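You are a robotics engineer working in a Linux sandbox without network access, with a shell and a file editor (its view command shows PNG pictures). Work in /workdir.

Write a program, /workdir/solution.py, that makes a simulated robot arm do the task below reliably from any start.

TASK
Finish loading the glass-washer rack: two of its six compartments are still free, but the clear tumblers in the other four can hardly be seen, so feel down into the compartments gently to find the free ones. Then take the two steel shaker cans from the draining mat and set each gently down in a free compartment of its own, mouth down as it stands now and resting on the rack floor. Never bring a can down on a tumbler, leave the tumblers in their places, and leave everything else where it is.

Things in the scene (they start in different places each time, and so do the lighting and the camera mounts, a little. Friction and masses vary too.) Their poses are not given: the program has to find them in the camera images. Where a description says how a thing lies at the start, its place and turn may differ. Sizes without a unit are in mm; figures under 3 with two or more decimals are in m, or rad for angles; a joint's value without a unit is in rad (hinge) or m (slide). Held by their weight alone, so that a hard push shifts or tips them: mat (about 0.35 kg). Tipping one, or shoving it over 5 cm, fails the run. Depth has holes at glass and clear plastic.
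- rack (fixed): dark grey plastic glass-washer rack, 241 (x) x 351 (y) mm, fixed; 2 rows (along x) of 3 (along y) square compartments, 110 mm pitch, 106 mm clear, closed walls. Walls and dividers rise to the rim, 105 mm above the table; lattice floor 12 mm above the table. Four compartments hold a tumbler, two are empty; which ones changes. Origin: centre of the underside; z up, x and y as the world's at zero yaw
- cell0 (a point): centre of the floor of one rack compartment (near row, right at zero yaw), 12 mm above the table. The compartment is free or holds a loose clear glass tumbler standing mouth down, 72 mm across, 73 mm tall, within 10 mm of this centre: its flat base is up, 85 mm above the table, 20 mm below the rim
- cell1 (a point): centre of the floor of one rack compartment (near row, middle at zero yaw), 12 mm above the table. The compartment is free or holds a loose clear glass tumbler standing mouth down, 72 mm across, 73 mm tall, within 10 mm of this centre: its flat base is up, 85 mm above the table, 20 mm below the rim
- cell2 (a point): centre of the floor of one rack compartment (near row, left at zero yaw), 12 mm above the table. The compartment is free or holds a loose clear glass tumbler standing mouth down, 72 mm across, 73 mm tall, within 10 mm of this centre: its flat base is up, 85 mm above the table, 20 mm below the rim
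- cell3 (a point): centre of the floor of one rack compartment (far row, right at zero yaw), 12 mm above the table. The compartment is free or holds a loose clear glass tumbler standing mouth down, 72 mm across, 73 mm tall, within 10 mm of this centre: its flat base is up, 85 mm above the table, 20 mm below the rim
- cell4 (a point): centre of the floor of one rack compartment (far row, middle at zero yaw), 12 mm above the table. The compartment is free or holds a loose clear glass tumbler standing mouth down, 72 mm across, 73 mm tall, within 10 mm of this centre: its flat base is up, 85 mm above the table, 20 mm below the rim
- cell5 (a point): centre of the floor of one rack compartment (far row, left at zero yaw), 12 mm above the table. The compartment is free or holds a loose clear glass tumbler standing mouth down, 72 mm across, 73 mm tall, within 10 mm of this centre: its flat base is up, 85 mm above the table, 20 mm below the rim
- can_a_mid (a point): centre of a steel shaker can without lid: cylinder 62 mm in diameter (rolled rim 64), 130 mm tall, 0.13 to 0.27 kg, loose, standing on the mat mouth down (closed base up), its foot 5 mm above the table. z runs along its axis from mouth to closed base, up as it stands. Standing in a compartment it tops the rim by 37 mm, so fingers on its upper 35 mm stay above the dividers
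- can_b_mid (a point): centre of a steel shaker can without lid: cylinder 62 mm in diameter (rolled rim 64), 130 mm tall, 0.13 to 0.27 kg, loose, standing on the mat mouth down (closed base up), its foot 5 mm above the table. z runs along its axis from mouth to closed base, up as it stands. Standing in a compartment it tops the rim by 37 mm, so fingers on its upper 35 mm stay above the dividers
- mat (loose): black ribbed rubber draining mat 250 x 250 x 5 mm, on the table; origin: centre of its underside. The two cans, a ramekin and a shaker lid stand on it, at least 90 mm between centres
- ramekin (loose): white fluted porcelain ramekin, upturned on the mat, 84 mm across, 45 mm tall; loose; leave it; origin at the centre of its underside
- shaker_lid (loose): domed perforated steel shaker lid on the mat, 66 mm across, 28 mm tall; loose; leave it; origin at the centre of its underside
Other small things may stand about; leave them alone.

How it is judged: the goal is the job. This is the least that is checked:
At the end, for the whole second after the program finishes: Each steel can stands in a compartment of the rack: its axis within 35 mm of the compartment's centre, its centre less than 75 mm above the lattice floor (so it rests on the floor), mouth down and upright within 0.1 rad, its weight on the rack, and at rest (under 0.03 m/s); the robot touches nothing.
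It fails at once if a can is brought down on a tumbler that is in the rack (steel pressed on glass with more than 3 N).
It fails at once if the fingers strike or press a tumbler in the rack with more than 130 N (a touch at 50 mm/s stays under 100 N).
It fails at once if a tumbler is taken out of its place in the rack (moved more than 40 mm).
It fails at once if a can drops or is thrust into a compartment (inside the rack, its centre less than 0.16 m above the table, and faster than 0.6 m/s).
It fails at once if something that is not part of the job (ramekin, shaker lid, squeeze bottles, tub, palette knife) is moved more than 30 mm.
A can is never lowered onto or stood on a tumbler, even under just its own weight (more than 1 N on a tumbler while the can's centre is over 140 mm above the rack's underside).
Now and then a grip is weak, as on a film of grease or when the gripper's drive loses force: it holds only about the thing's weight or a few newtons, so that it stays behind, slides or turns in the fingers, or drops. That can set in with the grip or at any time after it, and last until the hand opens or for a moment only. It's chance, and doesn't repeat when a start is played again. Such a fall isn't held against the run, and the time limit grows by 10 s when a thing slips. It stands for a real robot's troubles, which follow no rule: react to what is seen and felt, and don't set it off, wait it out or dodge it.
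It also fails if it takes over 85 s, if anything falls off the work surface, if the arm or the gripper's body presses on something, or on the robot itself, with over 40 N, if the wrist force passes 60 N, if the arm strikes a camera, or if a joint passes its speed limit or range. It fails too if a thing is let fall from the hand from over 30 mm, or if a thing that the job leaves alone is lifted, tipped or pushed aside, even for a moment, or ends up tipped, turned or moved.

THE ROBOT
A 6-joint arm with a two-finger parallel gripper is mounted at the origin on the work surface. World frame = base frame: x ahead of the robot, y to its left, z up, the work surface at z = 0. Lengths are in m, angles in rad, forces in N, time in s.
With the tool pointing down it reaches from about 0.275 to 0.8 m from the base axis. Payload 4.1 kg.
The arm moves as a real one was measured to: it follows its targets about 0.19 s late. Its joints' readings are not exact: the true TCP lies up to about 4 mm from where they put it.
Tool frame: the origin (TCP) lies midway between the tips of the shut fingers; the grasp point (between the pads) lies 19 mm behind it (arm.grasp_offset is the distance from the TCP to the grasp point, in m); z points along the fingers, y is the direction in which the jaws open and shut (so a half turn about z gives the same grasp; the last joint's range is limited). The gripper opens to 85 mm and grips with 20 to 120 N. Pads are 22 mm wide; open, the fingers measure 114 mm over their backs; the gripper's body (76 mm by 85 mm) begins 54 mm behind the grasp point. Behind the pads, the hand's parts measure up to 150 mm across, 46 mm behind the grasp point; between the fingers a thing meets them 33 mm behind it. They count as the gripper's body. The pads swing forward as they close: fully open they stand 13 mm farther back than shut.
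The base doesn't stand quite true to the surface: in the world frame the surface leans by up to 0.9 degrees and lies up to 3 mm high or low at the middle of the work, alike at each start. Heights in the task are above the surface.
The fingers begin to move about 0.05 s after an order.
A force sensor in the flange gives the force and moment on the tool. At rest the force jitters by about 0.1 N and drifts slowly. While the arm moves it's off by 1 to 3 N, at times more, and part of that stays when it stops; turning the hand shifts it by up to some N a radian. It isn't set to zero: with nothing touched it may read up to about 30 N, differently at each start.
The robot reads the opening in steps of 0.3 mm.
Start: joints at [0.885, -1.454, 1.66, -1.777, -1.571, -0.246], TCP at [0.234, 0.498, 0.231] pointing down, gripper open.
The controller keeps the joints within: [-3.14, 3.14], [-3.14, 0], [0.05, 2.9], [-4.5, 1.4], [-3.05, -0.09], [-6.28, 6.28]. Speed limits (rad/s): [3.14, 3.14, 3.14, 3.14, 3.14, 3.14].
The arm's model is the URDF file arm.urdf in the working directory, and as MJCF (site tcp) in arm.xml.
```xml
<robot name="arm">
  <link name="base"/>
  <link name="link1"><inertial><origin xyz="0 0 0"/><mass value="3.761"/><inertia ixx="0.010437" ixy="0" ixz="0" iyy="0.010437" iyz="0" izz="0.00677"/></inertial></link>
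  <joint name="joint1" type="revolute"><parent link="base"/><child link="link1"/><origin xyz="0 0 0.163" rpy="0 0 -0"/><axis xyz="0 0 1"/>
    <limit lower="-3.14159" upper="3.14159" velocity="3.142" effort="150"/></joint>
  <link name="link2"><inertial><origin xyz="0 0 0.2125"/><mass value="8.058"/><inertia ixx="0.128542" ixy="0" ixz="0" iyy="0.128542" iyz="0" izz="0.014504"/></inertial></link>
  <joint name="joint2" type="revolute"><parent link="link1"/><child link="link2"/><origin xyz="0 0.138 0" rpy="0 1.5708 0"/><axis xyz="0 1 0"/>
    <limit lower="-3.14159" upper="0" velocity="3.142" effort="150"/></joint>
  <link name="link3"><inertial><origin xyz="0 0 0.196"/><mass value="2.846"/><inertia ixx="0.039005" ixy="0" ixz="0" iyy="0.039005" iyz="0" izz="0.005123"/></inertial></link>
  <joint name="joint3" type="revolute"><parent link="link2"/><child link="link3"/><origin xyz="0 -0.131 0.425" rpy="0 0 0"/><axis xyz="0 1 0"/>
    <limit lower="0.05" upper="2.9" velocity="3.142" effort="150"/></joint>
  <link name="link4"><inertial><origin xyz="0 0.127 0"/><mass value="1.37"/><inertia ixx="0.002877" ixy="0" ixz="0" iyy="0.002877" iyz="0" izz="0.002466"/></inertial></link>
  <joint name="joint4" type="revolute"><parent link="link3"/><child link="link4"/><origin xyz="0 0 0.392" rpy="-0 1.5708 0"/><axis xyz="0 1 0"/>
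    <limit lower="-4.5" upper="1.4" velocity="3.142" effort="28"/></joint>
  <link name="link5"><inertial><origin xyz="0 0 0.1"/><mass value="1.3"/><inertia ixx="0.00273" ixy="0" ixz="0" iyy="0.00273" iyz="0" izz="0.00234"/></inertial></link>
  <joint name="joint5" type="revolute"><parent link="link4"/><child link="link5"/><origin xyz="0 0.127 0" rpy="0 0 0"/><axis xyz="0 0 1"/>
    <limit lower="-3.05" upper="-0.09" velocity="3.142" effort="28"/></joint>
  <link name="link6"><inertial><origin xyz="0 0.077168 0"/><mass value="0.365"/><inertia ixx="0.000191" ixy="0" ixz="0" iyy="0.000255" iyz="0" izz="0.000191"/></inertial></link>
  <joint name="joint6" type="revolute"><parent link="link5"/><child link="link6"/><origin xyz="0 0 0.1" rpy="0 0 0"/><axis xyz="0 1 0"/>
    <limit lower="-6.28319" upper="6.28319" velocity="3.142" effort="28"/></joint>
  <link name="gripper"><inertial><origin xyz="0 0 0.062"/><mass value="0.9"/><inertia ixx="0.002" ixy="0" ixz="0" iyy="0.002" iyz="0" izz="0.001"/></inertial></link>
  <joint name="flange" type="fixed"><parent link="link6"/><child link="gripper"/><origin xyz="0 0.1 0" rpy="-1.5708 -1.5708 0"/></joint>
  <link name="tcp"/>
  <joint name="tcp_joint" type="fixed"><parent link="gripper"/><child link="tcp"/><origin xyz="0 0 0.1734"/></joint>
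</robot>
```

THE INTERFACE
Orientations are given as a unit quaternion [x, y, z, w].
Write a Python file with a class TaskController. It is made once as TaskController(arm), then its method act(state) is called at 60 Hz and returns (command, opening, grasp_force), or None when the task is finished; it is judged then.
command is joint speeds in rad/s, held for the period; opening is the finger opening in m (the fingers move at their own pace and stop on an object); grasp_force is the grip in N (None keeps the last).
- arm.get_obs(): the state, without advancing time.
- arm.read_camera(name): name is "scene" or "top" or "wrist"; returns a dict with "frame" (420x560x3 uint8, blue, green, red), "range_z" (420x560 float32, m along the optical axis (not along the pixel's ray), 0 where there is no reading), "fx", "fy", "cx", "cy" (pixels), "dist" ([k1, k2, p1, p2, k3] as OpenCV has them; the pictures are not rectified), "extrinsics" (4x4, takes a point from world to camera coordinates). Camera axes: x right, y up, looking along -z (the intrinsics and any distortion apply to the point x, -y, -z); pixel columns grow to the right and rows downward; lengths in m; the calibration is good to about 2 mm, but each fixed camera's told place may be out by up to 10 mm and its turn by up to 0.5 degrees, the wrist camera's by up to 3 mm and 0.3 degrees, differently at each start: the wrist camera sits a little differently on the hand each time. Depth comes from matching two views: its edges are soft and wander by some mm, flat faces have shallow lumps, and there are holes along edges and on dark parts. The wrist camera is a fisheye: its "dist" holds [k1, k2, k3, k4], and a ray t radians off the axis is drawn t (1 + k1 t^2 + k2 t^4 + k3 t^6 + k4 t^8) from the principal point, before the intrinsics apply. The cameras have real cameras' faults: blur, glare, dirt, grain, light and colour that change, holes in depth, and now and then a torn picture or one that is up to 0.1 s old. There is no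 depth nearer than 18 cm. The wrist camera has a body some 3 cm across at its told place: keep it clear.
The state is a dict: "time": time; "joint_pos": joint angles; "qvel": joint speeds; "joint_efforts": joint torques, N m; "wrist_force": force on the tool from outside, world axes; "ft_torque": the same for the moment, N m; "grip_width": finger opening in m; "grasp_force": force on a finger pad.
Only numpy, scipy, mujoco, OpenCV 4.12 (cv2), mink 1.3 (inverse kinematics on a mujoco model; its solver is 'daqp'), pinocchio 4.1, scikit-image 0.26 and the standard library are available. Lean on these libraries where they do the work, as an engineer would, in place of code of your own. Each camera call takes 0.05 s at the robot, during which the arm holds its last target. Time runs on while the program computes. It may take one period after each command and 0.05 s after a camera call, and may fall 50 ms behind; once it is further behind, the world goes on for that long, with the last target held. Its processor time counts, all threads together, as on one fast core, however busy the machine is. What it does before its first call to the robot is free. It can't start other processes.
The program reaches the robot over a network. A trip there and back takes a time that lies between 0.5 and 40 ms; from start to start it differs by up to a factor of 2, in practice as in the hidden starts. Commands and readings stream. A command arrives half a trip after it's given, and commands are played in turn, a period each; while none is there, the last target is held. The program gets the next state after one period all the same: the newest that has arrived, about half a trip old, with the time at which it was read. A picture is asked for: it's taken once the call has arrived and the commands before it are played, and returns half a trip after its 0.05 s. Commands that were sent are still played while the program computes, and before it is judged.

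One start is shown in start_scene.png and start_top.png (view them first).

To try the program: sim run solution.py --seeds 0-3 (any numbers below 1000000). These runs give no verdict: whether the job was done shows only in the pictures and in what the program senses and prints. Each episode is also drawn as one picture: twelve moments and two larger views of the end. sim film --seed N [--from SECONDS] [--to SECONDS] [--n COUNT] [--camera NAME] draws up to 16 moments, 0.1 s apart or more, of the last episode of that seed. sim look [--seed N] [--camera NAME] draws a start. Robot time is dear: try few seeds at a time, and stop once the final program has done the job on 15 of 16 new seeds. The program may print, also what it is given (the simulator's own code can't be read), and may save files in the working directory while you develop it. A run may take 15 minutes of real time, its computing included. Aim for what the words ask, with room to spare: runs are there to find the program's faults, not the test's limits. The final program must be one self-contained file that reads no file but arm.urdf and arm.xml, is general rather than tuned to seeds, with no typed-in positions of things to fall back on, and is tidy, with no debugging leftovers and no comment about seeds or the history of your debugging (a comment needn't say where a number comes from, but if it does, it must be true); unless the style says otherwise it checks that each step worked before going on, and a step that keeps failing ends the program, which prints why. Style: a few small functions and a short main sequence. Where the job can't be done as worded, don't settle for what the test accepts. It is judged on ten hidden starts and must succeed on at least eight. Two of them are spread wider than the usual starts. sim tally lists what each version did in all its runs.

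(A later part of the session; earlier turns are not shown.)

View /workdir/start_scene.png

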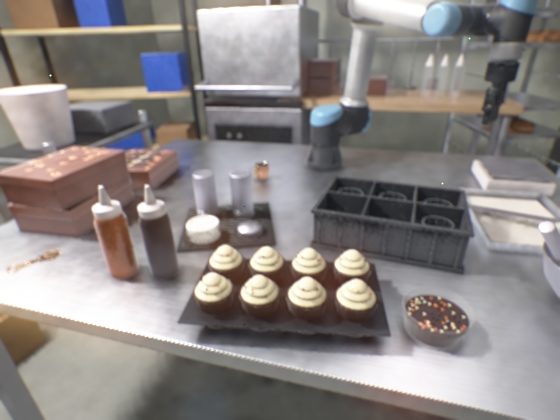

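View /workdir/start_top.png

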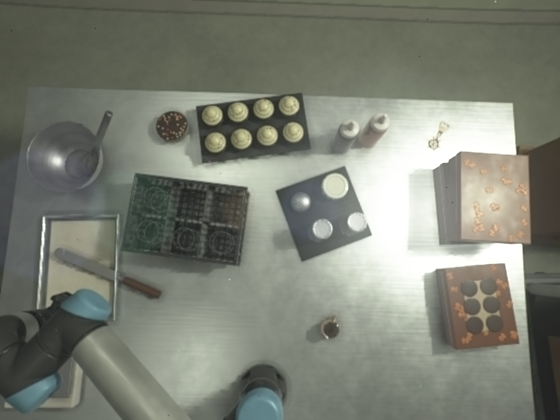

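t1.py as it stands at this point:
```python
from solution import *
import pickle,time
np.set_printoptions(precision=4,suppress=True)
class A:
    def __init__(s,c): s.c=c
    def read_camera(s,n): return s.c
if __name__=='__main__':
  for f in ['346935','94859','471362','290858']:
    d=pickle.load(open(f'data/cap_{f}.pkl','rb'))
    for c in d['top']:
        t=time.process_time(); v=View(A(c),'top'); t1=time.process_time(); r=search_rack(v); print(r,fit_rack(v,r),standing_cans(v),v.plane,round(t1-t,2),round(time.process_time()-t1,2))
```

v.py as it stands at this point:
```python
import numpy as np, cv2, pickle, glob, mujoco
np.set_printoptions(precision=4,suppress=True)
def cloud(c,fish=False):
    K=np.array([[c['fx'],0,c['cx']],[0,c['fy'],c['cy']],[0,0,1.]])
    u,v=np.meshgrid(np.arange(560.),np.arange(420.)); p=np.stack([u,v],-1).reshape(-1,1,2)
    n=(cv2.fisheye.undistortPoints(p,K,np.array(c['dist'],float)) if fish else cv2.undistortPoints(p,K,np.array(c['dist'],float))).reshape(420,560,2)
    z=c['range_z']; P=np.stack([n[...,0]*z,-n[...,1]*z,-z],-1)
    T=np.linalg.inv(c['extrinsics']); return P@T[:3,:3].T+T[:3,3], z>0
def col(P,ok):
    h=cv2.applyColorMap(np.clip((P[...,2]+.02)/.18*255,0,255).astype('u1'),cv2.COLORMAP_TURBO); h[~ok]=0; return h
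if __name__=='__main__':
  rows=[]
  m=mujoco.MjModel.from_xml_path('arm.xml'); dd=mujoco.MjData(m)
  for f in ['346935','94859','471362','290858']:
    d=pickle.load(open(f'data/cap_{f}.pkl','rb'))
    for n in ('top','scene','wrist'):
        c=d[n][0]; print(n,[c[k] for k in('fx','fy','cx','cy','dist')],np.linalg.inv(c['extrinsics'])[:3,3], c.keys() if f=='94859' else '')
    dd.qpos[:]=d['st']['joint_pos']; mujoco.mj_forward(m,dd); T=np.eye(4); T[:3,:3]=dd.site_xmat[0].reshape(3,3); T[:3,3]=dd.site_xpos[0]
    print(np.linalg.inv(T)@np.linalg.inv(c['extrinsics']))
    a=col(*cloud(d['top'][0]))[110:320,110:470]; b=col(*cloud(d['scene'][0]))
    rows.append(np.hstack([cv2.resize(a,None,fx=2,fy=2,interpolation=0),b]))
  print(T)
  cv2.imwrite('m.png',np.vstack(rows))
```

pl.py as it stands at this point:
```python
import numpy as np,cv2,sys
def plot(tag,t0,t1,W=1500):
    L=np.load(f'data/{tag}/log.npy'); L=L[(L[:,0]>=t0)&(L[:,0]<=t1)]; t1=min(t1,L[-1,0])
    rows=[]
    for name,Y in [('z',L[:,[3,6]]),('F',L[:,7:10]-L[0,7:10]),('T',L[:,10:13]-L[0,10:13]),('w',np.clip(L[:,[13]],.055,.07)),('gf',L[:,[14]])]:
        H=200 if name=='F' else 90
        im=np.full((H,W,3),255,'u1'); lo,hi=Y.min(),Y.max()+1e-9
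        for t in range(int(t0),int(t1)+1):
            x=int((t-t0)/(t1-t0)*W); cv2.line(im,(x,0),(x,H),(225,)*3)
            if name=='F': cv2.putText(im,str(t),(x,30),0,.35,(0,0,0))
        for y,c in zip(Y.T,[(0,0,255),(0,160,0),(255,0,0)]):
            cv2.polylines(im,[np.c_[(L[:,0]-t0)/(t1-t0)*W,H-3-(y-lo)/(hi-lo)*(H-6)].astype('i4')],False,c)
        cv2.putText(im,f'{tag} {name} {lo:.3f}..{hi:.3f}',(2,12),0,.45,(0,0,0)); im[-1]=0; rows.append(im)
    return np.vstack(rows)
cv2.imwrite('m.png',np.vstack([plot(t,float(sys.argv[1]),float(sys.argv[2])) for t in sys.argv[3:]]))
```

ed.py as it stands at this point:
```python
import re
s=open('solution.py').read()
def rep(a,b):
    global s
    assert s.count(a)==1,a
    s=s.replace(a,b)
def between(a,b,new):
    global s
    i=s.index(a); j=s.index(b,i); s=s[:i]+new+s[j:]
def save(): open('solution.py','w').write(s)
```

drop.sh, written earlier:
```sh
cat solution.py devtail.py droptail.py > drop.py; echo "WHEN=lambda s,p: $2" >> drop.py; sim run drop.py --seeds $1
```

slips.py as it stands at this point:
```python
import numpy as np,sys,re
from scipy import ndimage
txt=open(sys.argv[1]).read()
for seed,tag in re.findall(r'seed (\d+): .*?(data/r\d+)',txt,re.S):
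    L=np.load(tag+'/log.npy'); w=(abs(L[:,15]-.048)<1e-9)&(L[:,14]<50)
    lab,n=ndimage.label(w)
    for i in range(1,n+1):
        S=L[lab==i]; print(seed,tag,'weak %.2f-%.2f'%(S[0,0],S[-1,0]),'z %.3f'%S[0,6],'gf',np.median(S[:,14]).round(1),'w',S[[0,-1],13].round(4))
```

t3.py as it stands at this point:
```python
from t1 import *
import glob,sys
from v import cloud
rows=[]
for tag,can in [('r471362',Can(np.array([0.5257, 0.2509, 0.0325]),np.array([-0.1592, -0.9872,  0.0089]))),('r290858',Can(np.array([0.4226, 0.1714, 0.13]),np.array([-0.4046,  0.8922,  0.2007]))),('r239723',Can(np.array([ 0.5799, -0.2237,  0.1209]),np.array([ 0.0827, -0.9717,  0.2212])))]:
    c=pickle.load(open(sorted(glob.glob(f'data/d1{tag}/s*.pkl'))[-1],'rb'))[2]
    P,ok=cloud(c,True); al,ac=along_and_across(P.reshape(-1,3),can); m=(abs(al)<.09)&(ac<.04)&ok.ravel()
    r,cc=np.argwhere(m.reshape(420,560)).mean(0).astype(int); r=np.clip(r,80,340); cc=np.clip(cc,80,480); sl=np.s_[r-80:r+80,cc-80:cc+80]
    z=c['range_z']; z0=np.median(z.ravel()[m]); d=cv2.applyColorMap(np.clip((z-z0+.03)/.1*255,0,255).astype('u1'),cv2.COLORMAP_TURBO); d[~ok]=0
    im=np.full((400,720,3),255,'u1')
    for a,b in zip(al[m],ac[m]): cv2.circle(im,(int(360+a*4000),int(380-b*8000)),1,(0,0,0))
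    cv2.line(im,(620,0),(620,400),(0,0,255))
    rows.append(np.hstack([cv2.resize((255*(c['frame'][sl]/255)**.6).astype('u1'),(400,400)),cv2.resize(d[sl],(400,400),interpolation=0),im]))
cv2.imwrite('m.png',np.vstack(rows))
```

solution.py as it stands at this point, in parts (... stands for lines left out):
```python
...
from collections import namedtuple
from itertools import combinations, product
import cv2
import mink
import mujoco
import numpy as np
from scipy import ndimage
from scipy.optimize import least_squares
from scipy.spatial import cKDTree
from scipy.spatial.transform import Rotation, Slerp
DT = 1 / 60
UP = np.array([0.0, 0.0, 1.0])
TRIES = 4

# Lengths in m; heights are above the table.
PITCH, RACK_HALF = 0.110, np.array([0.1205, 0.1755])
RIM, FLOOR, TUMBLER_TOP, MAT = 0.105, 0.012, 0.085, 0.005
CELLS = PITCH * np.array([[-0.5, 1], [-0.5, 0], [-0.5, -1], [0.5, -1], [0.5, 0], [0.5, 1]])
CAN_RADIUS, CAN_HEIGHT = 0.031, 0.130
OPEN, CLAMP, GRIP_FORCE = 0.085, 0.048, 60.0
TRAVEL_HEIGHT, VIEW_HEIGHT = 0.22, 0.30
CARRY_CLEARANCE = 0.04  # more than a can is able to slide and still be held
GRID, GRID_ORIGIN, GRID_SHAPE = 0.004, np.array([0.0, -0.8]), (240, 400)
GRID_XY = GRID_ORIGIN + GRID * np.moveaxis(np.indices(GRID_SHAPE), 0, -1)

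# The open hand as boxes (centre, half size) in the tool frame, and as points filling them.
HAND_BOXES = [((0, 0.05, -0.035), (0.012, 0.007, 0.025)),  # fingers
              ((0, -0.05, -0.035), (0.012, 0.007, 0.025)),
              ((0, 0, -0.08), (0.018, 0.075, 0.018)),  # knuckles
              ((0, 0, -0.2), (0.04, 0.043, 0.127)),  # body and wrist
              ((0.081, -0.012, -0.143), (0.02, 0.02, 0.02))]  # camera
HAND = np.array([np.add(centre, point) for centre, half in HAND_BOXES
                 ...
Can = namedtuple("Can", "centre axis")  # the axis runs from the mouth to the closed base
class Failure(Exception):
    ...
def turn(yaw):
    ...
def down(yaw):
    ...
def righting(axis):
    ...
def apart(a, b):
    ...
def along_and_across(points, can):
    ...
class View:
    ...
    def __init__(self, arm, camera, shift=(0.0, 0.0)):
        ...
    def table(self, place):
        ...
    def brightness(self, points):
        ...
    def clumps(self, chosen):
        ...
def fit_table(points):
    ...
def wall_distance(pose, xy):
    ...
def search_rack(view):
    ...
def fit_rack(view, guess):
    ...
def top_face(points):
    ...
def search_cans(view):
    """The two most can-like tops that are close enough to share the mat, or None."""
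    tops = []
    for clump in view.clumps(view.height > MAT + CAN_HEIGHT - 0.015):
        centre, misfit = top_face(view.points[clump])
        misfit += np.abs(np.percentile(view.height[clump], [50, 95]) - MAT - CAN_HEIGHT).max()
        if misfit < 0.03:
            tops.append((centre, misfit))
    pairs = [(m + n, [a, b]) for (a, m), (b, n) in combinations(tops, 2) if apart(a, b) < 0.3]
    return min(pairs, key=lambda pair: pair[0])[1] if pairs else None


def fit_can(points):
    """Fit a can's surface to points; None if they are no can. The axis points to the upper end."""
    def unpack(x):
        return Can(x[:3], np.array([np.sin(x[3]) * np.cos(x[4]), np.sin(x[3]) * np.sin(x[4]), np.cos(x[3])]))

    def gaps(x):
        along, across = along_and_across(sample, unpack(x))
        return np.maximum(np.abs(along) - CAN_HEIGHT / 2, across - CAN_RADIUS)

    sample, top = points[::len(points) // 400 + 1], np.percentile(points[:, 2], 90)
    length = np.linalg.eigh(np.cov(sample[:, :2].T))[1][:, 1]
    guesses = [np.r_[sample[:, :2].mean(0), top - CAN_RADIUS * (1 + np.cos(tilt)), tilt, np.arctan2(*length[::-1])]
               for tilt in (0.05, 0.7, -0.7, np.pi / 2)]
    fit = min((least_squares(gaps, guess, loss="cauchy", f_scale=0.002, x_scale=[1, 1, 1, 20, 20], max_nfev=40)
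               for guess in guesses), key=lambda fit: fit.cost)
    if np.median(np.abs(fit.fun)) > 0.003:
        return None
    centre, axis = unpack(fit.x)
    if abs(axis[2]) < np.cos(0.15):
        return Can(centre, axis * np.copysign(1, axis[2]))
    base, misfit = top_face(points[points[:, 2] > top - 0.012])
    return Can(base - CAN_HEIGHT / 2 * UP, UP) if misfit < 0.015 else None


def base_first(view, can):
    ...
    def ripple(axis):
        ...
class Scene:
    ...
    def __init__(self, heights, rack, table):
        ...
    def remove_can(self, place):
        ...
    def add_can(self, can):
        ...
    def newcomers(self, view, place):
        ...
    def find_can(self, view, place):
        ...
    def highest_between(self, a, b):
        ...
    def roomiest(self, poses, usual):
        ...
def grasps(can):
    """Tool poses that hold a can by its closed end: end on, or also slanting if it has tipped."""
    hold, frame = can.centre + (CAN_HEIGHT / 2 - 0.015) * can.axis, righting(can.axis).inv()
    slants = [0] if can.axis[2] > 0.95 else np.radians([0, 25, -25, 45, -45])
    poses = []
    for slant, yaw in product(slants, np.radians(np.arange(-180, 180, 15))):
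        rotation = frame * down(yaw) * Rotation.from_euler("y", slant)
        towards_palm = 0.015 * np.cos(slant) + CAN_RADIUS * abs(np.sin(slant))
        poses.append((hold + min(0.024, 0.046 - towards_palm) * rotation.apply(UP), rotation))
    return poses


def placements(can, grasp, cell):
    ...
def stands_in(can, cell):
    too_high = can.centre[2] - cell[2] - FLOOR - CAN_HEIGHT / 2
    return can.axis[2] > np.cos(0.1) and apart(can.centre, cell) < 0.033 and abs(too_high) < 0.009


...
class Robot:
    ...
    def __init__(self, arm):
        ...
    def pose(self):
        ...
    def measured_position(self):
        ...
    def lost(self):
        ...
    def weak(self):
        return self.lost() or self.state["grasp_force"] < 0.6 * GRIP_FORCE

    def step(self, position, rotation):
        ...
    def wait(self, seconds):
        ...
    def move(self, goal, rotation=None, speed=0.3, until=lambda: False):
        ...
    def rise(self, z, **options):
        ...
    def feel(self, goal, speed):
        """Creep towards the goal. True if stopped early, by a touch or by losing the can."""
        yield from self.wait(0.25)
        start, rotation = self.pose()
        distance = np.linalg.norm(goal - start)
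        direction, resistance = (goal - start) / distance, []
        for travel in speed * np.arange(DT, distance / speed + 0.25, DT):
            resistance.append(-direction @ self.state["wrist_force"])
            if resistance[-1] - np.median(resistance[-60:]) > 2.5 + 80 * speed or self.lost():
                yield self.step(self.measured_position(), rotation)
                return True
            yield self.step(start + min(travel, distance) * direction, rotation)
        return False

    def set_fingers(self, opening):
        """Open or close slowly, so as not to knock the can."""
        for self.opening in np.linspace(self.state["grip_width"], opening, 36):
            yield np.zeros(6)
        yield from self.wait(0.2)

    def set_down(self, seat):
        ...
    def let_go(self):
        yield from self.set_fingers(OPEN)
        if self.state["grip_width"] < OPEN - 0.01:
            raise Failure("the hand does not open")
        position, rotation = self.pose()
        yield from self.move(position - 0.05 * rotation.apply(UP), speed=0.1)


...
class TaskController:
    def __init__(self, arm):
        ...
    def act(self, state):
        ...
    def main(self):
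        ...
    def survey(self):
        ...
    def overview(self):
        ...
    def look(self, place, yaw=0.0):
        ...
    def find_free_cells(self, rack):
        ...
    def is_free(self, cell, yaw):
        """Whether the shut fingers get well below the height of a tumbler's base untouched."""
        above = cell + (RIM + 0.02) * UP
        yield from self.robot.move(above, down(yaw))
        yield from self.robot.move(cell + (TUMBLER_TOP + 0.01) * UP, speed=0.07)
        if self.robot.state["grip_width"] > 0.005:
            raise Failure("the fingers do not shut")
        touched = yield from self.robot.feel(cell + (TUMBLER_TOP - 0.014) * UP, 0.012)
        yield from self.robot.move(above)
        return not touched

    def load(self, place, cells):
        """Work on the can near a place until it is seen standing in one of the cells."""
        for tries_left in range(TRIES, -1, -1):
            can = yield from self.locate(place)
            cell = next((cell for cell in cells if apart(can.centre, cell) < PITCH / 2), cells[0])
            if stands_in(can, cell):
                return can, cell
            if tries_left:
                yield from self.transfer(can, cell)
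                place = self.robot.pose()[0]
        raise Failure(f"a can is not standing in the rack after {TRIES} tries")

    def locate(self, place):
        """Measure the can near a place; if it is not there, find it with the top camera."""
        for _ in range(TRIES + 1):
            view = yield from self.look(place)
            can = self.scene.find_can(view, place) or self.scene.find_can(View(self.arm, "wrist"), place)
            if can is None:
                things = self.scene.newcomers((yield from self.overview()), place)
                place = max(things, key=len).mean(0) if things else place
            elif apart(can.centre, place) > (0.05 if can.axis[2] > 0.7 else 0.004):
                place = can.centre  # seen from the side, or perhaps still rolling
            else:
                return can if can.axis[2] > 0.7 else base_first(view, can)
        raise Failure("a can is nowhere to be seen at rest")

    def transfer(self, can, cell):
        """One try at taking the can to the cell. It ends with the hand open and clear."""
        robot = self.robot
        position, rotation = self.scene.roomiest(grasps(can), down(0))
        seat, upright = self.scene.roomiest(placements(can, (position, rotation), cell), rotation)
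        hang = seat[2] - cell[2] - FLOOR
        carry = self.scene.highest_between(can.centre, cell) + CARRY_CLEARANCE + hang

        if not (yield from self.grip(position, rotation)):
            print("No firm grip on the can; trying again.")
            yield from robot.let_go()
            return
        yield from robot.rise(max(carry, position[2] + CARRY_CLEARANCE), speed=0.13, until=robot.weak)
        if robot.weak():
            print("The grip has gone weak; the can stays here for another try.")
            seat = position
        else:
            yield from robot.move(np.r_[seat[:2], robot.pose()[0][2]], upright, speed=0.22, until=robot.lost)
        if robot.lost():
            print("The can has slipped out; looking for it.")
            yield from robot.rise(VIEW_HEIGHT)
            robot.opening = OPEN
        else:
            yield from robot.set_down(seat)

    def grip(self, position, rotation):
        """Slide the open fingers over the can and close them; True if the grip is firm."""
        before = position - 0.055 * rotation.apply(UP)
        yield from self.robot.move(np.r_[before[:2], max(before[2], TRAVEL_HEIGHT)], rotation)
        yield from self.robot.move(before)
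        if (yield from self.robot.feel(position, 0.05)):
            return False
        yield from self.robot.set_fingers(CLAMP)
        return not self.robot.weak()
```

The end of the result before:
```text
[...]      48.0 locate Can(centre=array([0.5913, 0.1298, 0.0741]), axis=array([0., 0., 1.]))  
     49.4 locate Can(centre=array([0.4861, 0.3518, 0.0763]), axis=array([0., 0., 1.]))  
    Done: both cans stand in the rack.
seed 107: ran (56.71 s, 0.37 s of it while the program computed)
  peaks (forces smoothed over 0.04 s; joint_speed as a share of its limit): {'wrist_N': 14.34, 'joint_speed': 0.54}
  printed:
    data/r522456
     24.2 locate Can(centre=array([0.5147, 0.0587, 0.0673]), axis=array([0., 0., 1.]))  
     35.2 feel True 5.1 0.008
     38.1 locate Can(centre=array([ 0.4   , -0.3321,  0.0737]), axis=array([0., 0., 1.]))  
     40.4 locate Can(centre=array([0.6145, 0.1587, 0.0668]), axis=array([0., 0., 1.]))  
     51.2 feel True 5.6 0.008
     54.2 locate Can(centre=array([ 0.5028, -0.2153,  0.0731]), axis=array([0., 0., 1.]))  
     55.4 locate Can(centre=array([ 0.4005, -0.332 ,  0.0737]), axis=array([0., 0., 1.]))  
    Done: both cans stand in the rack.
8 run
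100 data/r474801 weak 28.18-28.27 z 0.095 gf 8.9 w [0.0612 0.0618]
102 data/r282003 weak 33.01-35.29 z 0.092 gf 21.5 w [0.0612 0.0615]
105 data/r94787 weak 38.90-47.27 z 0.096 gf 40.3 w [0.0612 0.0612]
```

```bash
cd /workdir; cat > t4.py <<'E'
from t1 import *
import glob,sys,re
for seed,tag in re.findall(r'seed (\d+): .*?(data/r\d+)',open('o1.txt').read(),re.S):
    S=[pickle.load(open(f,'rb')) for f in sorted(glob.glob(f'{tag}/s*.pkl'))]; L=np.load(tag+'/log.npy')
    top=View(A(S[0][2]),'top')
    ms=[]
    for cl in top.clumps(top.height>.12):
        c,m=top_face(top.points[cl]); ms.append(m+np.abs(np.percentile(top.height[cl],[50,95])-.135).max())
    print(seed,'misfits',np.sort(ms)[:5])
    for t,n,c in S:
        if n=='scene':
            from v import cloud
            P,ok=cloud(c); P=P[ok]; p=L[np.searchsorted(L[:,0],t),1:4]
            Q=P[(apart(P,p)<.07)&(P[:,2]>p[2]-.115)&(P[:,2]<p[2]-.005)]
            print('   ',t,len(Q),np.percentile(Q[:,2],2)-p[2])
E
python t4.py; python pl.py 27 52 r474801 r282003 r94787; grep drawn o1.txt | head -1
```

View /workdir/m.png

```text
100 misfits [0.0102 0.0103 0.0616 0.0637 0.1088]
    37.7 701 -0.08378464380242662
    53.375 781 -0.08809815973998916
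101 misfits [0.0117 0.0143 0.0657 0.0709 0.1147]
    21.3333 760 -0.09224314840489603
    37.1667 660 -0.08794868183829985
102 misfits [0.007  0.0133 0.0653 0.0695 0.1146]
    19.8 530 -0.0871332820524803
    33.0083 1585 -0.0951621267751836
    44.35 559 -0.08170251493604044
103 misfits [0.008  0.0107 0.0606 0.063  0.1135]
    20.5917 816 -0.09445795043499741
    36.3583 797 -0.09178700432091136
104 misfits [0.0118 0.0132 0.0579 0.0734 0.1154]
    26.3083 638 -0.09495747417585737
    42.3 588 -0.08732224612673864
105 misfits [0.0101 0.0175 0.0672 0.0705 0.1175]
    25.8083 531 -0.08311825630945521
    42.5333 362 -0.0745312351901545
106 misfits [0.0093 0.0124 0.0596 0.0627 0.1171]
    24.2083 790 -0.08216362509055958
    40.325 843 -0.08279259417207652
107 misfits [0.0125 0.0151 0.0649 0.0675 0.116 ]
    30.675 447 -0.08725387977742707
    46.7333 622 -0.09505008714759566
seed 100 drawn, picture: /workdir/pics/film_25_100.png
```

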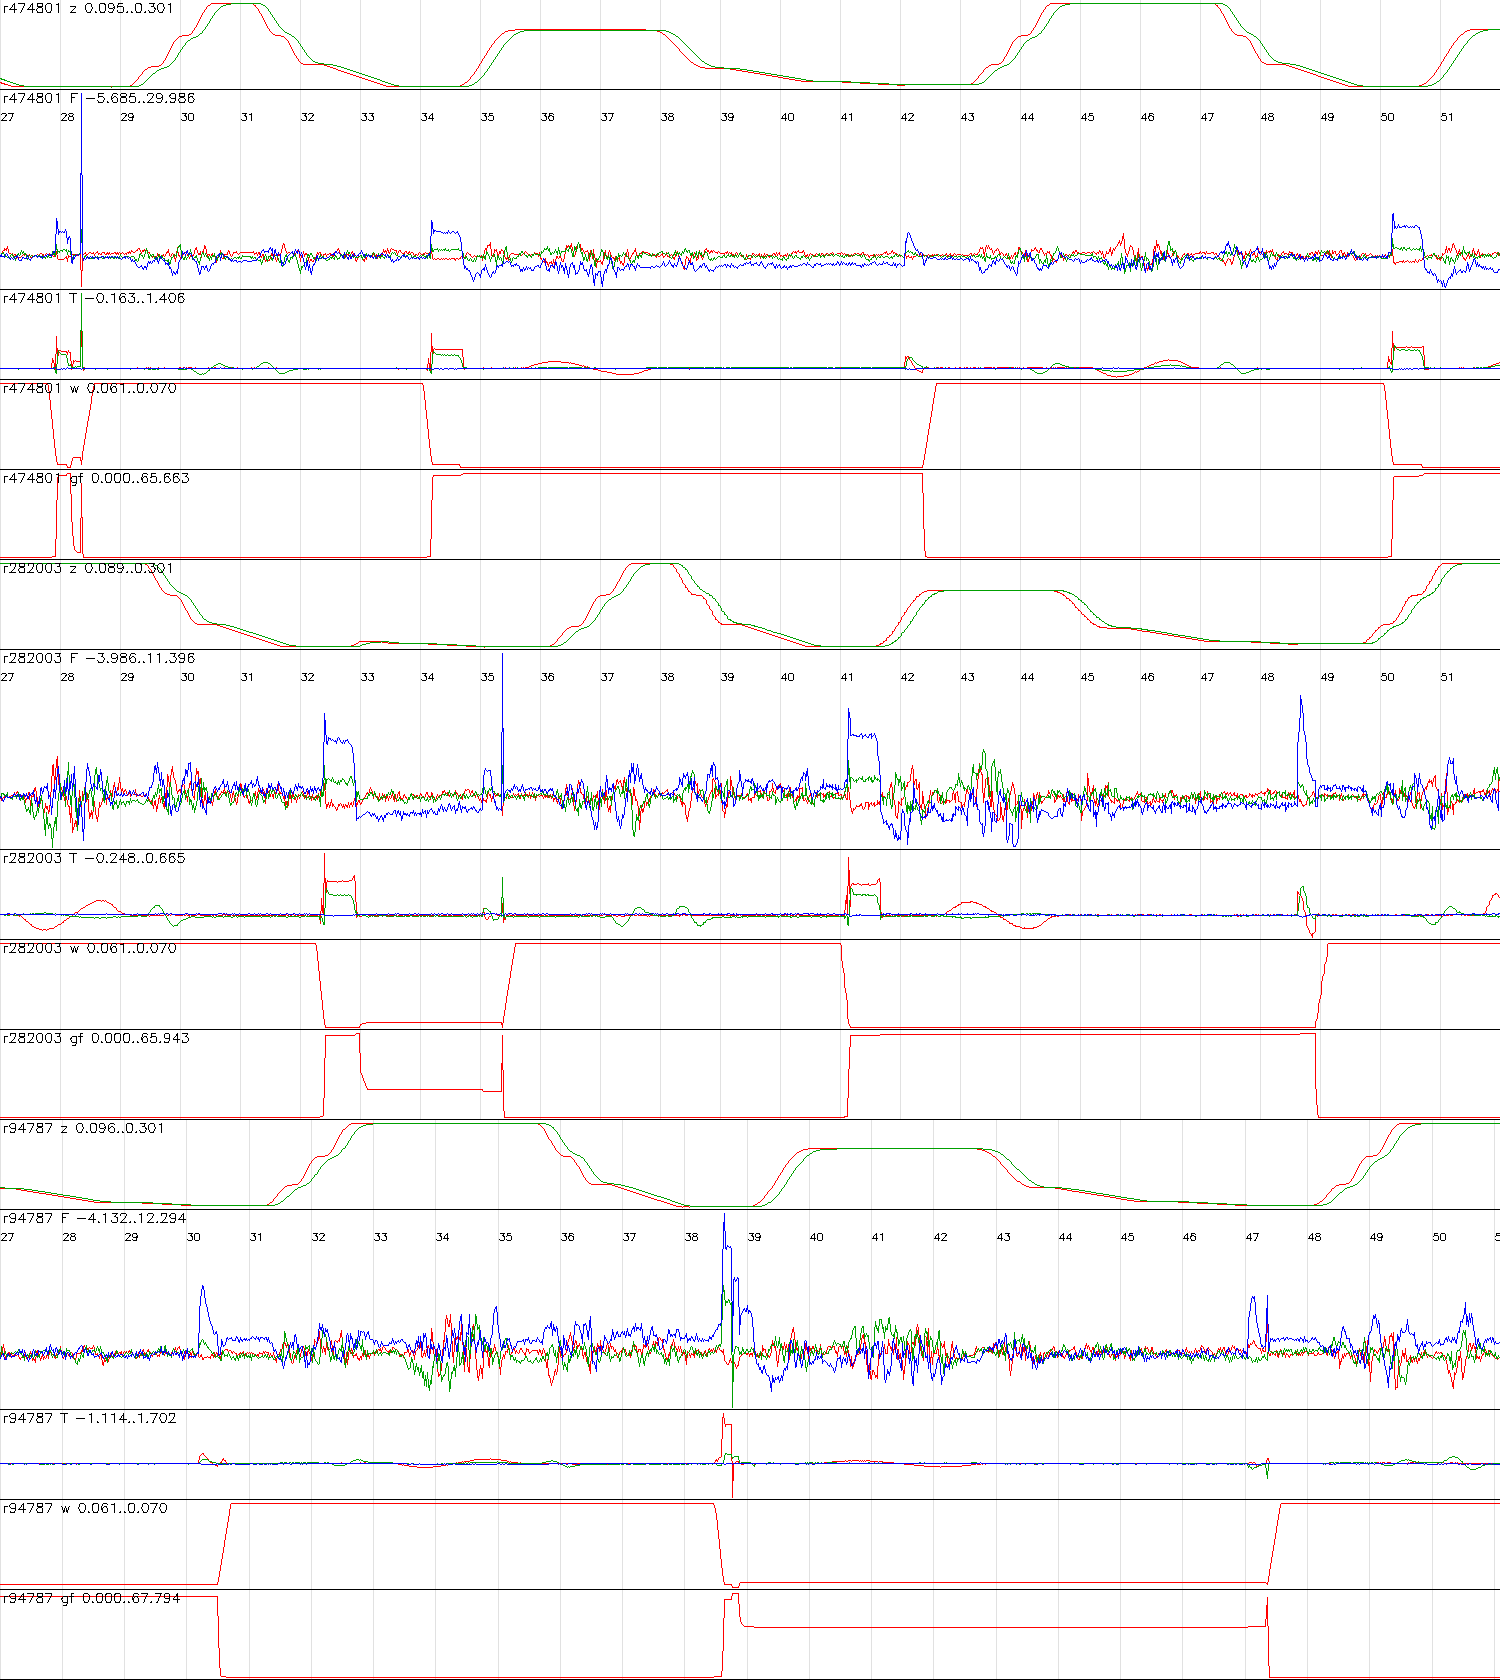

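```bash
cd /workdir; python - <<'E'
from ed import *
rep('0.6 * GRIP_FORCE','0.8 * GRIP_FORCE')
rep('misfit < 0.03:','misfit < 0.04:')
rep('''        yield from self.wait(0.25)
        start, rotation = self.pose()''','''        start, rotation = self.pose()''')
rep('distance / speed + 0.25','distance / speed + SETTLE')
rep('TRIES = 4\n','TRIES = 4\nSETTLE = 0.25  # s for the arm to catch up with its target\n')
between('    def set_fingers','        if self.state["grip_width"] < OPEN','''    def sweep_fingers(self, start, end):
        """Open or close slowly, so as not to knock the can."""
        for opening in np.linspace(start, end, 36):
            self.opening = opening
            yield np.zeros(6)
        yield from self.wait(0.2)

    def set_down(self, seat):
        """Lower the can ever more slowly until it stands, even if it has slid, and let go."""
        for above, speed in ((CARRY_CLEARANCE, 0.06), (0.007, 0.025)):
            if self.pose()[0][2] > seat[2] + above and (yield from self.feel(seat + above * UP, speed)):
                yield from self.move(self.pose()[0] + 0.003 * UP)
        yield from self.feel(seat - 0.007 * UP, 0.008)
        yield from self.wait(SETTLE)
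        yield from self.let_go()

    def let_go(self):
        yield from self.sweep_fingers(min(self.state["grip_width"] + 0.004, OPEN), OPEN)
''')
rep('''speed=0.07)
''','''speed=0.07)
        yield from self.robot.wait(SETTLE)
''')
rep('''        yield from self.robot.move(before)
''','''        yield from self.robot.move(before)
        yield from self.robot.wait(SETTLE)
''')
rep('set_fingers(CLAMP)','sweep_fingers(OPEN, CLAMP)')
rep('''                yield from self.transfer(can, cell)
                place = self.robot.pose()[0]
''','''                place = yield from self.transfer(can, cell)
''')
between('    def transfer','    def grip','''    def transfer(self, can, cell):
        """One try at taking the can to the cell; returns where the can left the hand."""
        robot = self.robot
        position, rotation = self.scene.roomiest(grasps(can), down(0))
        seat, upright = self.scene.roomiest(placements(can, (position, rotation), cell), rotation)
        hang = seat[2] - cell[2] - FLOOR
        carry = self.scene.highest_between(can.centre, cell) + CARRY_CLEARANCE + hang

        if not (yield from self.grip(position, rotation)):
            print("No firm grip on the can; trying again.")
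            yield from robot.let_go()
            return can.centre
        yield from robot.rise(max(carry, position[2] + CARRY_CLEARANCE), speed=0.13, until=robot.weak)
        if robot.weak():
            print("The grip has gone weak; putting the can back for another try.")
            yield from robot.set_down(position)
            return can.centre
        yield from robot.move(np.r_[seat[:2], robot.pose()[0][2]], upright, speed=0.22, until=robot.lost)
        if robot.lost():
            print("The can has slipped out; looking for it.")
            place = robot.measured_position()
            yield from robot.rise(VIEW_HEIGHT)
            robot.opening = OPEN
            return place
        yield from robot.set_down(seat)
        return cell

''')
rep('abs(axis[2]) < np.cos(0.15)','abs(axis[2]) < UPRIGHT')
rep('can.axis[2] > np.cos(0.1)','can.axis[2] > UPRIGHT')
rep('[0] if can.axis[2] > 0.95','[0] if can.axis[2] > UPRIGHT')
rep('(0.05 if can.axis[2] > 0.7 else 0.004)','(0.004 if can.axis[2] < FALLEN else 0.05)')
rep('can if can.axis[2] > 0.7 else base_first(view, can)','base_first(view, can) if can.axis[2] < FALLEN else can')
rep('OPEN, CLAMP, GRIP_FORCE = 0.085, 0.048, 60.0\n','''UPRIGHT, FALLEN = np.cos(0.1), np.cos(0.8)  # limits on the upward part of a can's axis
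OPEN, CLAMP = 0.085, 0.048
GRIP_FORCE = 60.0  # N
''')
save()
E
cat > t5.py <<'E'
from t1 import *
import solution,glob,re
F=[];ls=solution.least_squares
solution.least_squares=lambda *a,**k:(F.append(ls(*a,**k)),F[-1])[1]
for seed,tag in re.findall(r'seed (\d+): .*?(data/r\d+)',open('o1.txt').read(),re.S):
    S=[pickle.load(open(f,'rb')) for f in sorted(glob.glob(f'{tag}/s*.pkl'))]; L=np.load(tag+'/log.npy')
    top=View(A(S[0][2]),'top'); rough=search_rack(top); pl=search_cans(top); r0=np.median(F[-1].fun)
    v=View(A(S[1][2]),'wrist'); rack=fit_rack(v,rough); sh=(rack-rough)[:2]; r1=np.median(F[-1].fun)
    sc=Scene(ndimage.shift(top.map,sh/GRID,order=0),rack,v.table)
    for p in pl: sc.remove_can(p[:2]+sh)
    T=[]
    for t,n,c in S[2:]:
        p=L[np.searchsorted(L[:,0],t),1:4]
        if n=='wrist' and p[2]>.295:
            sc.find_can(View(A(c),n),p+[.045,0,0]); f=min(F[-4:],key=lambda f:f.cost); T.append((np.arccos(abs(np.cos(f.x[3]))),np.median(abs(f.fun))))
    print(seed,np.array([r0,r1]),np.array(T)[:,0],np.array(T)[:,1].max())
for t in ('r290858','r239723'):
    L=np.load(f'data/{t}/log.npy'); print(L[(L[:,0]>15)&(abs(L[:,15]-.048)<1e-9),14].min())
E
python t5.py; sed -i '/^_sd=Robot.set_down/,$d' devtail.py
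sh drop.sh 0 "p[1]<.06 and p[2]>.2"; sh drop.sh 1 "apart(p,s.leg[1])<.075"; sh drop.sh 4 "p[1]<.06 and p[2]>.2"
```

```text
100 [0.0021 0.0025] [0.0135 0.0092 0.0167 0.0075 0.0114 0.0148] 0.0008142537978020198
101 [0.0024 0.0025] [0.015  0.0179 0.0164 0.0178 0.0161] 0.0008329945087890908
102 [0.002  0.0024] [0.0166 0.0104 0.0121 0.0173 0.0107 0.0236] 0.0008334041339087203
103 [0.0022 0.0025] [0.0158 0.0064 0.0182 0.0107 0.0113] 0.000827545129879162
104 [0.002  0.0025] [0.0133 0.0207 0.0085 0.0148 0.0162] 0.0007626239811468066
105 [0.002  0.0024] [0.0058 0.0122 0.0046 0.0123 0.0115] 0.0008195923465305552
106 [0.0021 0.0023] [0.0121 0.0049 0.0092 0.0101 0.0102] 0.0008973372559942169
107 [0.0019 0.0024] [0.0065 0.0071 0.0132 0.011  0.0143] 0.0008078398942876069
64.20451641082764
64.68802213668823
seed 0: stopped at 11.47 s: the program stopped with an error, or used up its computing time (11.47 s, 0.21 s of it while the program computed)
  peaks (forces smoothed over 0.04 s; joint_speed as a share of its limit): {'wrist_N': 5.4, 'joint_speed': 0.46}
  printed:
    Traceback (most recent call last):
      File "/workdir/drop.py", line 582, in act
        try: r=super().act(st)
               ~~~~~~~~~~~^^^^
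      File "/workdir/drop.py", line 618, in _a
        r=_act(s,st)
      File "/workdir/drop.py", line 416, in act
        return next(self.steps), self.robot.opening, GRIP_FORCE
               ~~~~^^^^^^^^^^^^
      File "/workdir/drop.py", line 431, in main
        first, first_cell = yield from self.load(places[0], cells)
                            ^^^^^^^^^^^^^^^^^^^^^^^^^^^^^^^^^^^^^^
      File "/workdir/drop.py", line 613, in _l
        yield from _ld(s,*a)
      File "/workdir/drop.py", line 500, in load
        can = yield from self.locate(place)
              ^^^^^^^^^^^^^^^^^^^^^^^^^^^^^
      File "/workdir/drop.py", line 591, in g
        r=yield from f(s,*a,**k)
          ^^^^^^^^^^^^^^^^^^^^^^
      File "/workdir/drop.py", line 511, in locate
        view = yield from self.look(place)
               ^^^^^^^^^^^^^^^^^^^^^^^^^^^
      File "/workdir/drop.py", line 466, in look
        xy = place[:2] - turn(yaw) @ [0.045, 0]
             ~~~~~^^^^
    TypeError: 'NoneType' object is not subscriptable
    data/r346935
      3.2 survey (array([ 0.5067, -0.1967, -0.1498]), [array([0.3743, 0.2408]), array([0.5341, 0.2091])])  
      5.0 locate Can(centre=array([0.5329, 0.2102, 0.0696]), axis=array([0., 0., 1.]))  
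    DROP 10.65 [0.5373 0.0594 0.238 ]
    The can has slipped out; looking for it.
seed 0 drawn, picture: /workdir/pics/film_26_0.png
1 run
seed 1: stopped at 11.28 s: the program stopped with an error, or used up its computing time (11.28 s, 0.38 s of it while the program computed)
  peaks (forces smoothed over 0.04 s; joint_speed as a share of its limit): {'wrist_N': 4.79, 'joint_speed': 0.38}
  printed:
    Traceback (most recent call last):
      File "/workdir/drop.py", line 582, in act
        try: r=super().act(st)
               ~~~~~~~~~~~^^^^
      File "/workdir/drop.py", line 618, in _a
        r=_act(s,st)
      File "/workdir/drop.py", line 416, in act
        return next(self.steps), self.robot.opening, GRIP_FORCE
               ~~~~^^^^^^^^^^^^
      File "/workdir/drop.py", line 431, in main
        first, first_cell = yield from self.load(places[0], cells)
                            ^^^^^^^^^^^^^^^^^^^^^^^^^^^^^^^^^^^^^^
      File "/workdir/drop.py", line 613, in _l
        yield from _ld(s,*a)
      File "/workdir/drop.py", line 500, in load
        can = yield from self.locate(place)
              ^^^^^^^^^^^^^^^^^^^^^^^^^^^^^
      File "/workdir/drop.py", line 591, in g
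        r=yield from f(s,*a,**k)
          ^^^^^^^^^^^^^^^^^^^^^^
      File "/workdir/drop.py", line 511, in locate
        view = yield from self.look(place)
               ^^^^^^^^^^^^^^^^^^^^^^^^^^^
      File "/workdir/drop.py", line 466, in look
        xy = place[:2] - turn(yaw) @ [0.045, 0]
             ~~~~~^^^^
    TypeError: 'NoneType' object is not subscriptable
    data/r94859
      2.2 survey (array([0.5134, 0.1717, 0.1312]), [array([ 0.5612, -0.2119]), array([ 0.6025, -0.3794])])  
      4.0 locate Can(centre=array([ 0.5598, -0.2128,  0.0659]), axis=array([0., 0., 1.]))  
    DROP 10.4667 [0.4627 0.2009 0.2371]
    The can has slipped out; looking for it.
seed 1 drawn, picture: /workdir/pics/film_27_1.png
1 run
seed 4: stopped at 10.72 s: the program stopped with an error, or used up its computing time (10.72 s, 0.34 s of it while the program computed)
  peaks (forces smoothed over 0.04 s; joint_speed as a share of its limit): {'wrist_N': 5.68, 'joint_speed': 0.51}
  printed:
    Traceback (most recent call last):
      File "/workdir/drop.py", line 582, in act
        try: r=super().act(st)
               ~~~~~~~~~~~^^^^
      File "/workdir/drop.py", line 618, in _a
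        r=_act(s,st)
      File "/workdir/drop.py", line 416, in act
        return next(self.steps), self.robot.opening, GRIP_FORCE
               ~~~~^^^^^^^^^^^^
      File "/workdir/drop.py", line 431, in main
        first, first_cell = yield from self.load(places[0], cells)
                            ^^^^^^^^^^^^^^^^^^^^^^^^^^^^^^^^^^^^^^
      File "/workdir/drop.py", line 613, in _l
        yield from _ld(s,*a)
      File "/workdir/drop.py", line 500, in load
        can = yield from self.locate(place)
              ^^^^^^^^^^^^^^^^^^^^^^^^^^^^^
      File "/workdir/drop.py", line 591, in g
        r=yield from f(s,*a,**k)
          ^^^^^^^^^^^^^^^^^^^^^^
      File "/workdir/drop.py", line 511, in locate
        view = yield from self.look(place)
               ^^^^^^^^^^^^^^^^^^^^^^^^^^^
      File "/workdir/drop.py", line 466, in look
        xy = place[:2] - turn(yaw) @ [0.045, 0]
             ~~~~~^^^^
    TypeError: 'NoneType' object is not subscriptable
    data/r239723
      3.6 survey (array([ 0.4806, -0.3117, -0.1283]), [array([0.4218, 0.3187]), array([0.4746, 0.2281])])  
      5.9 locate Can(centre=array([0.4717, 0.2278, 0.0666]), axis=array([0., 0., 1.]))  
    No firm grip on the can; trying again.
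seed 4 drawn, picture: /workdir/pics/film_28_4.png
1 run
```

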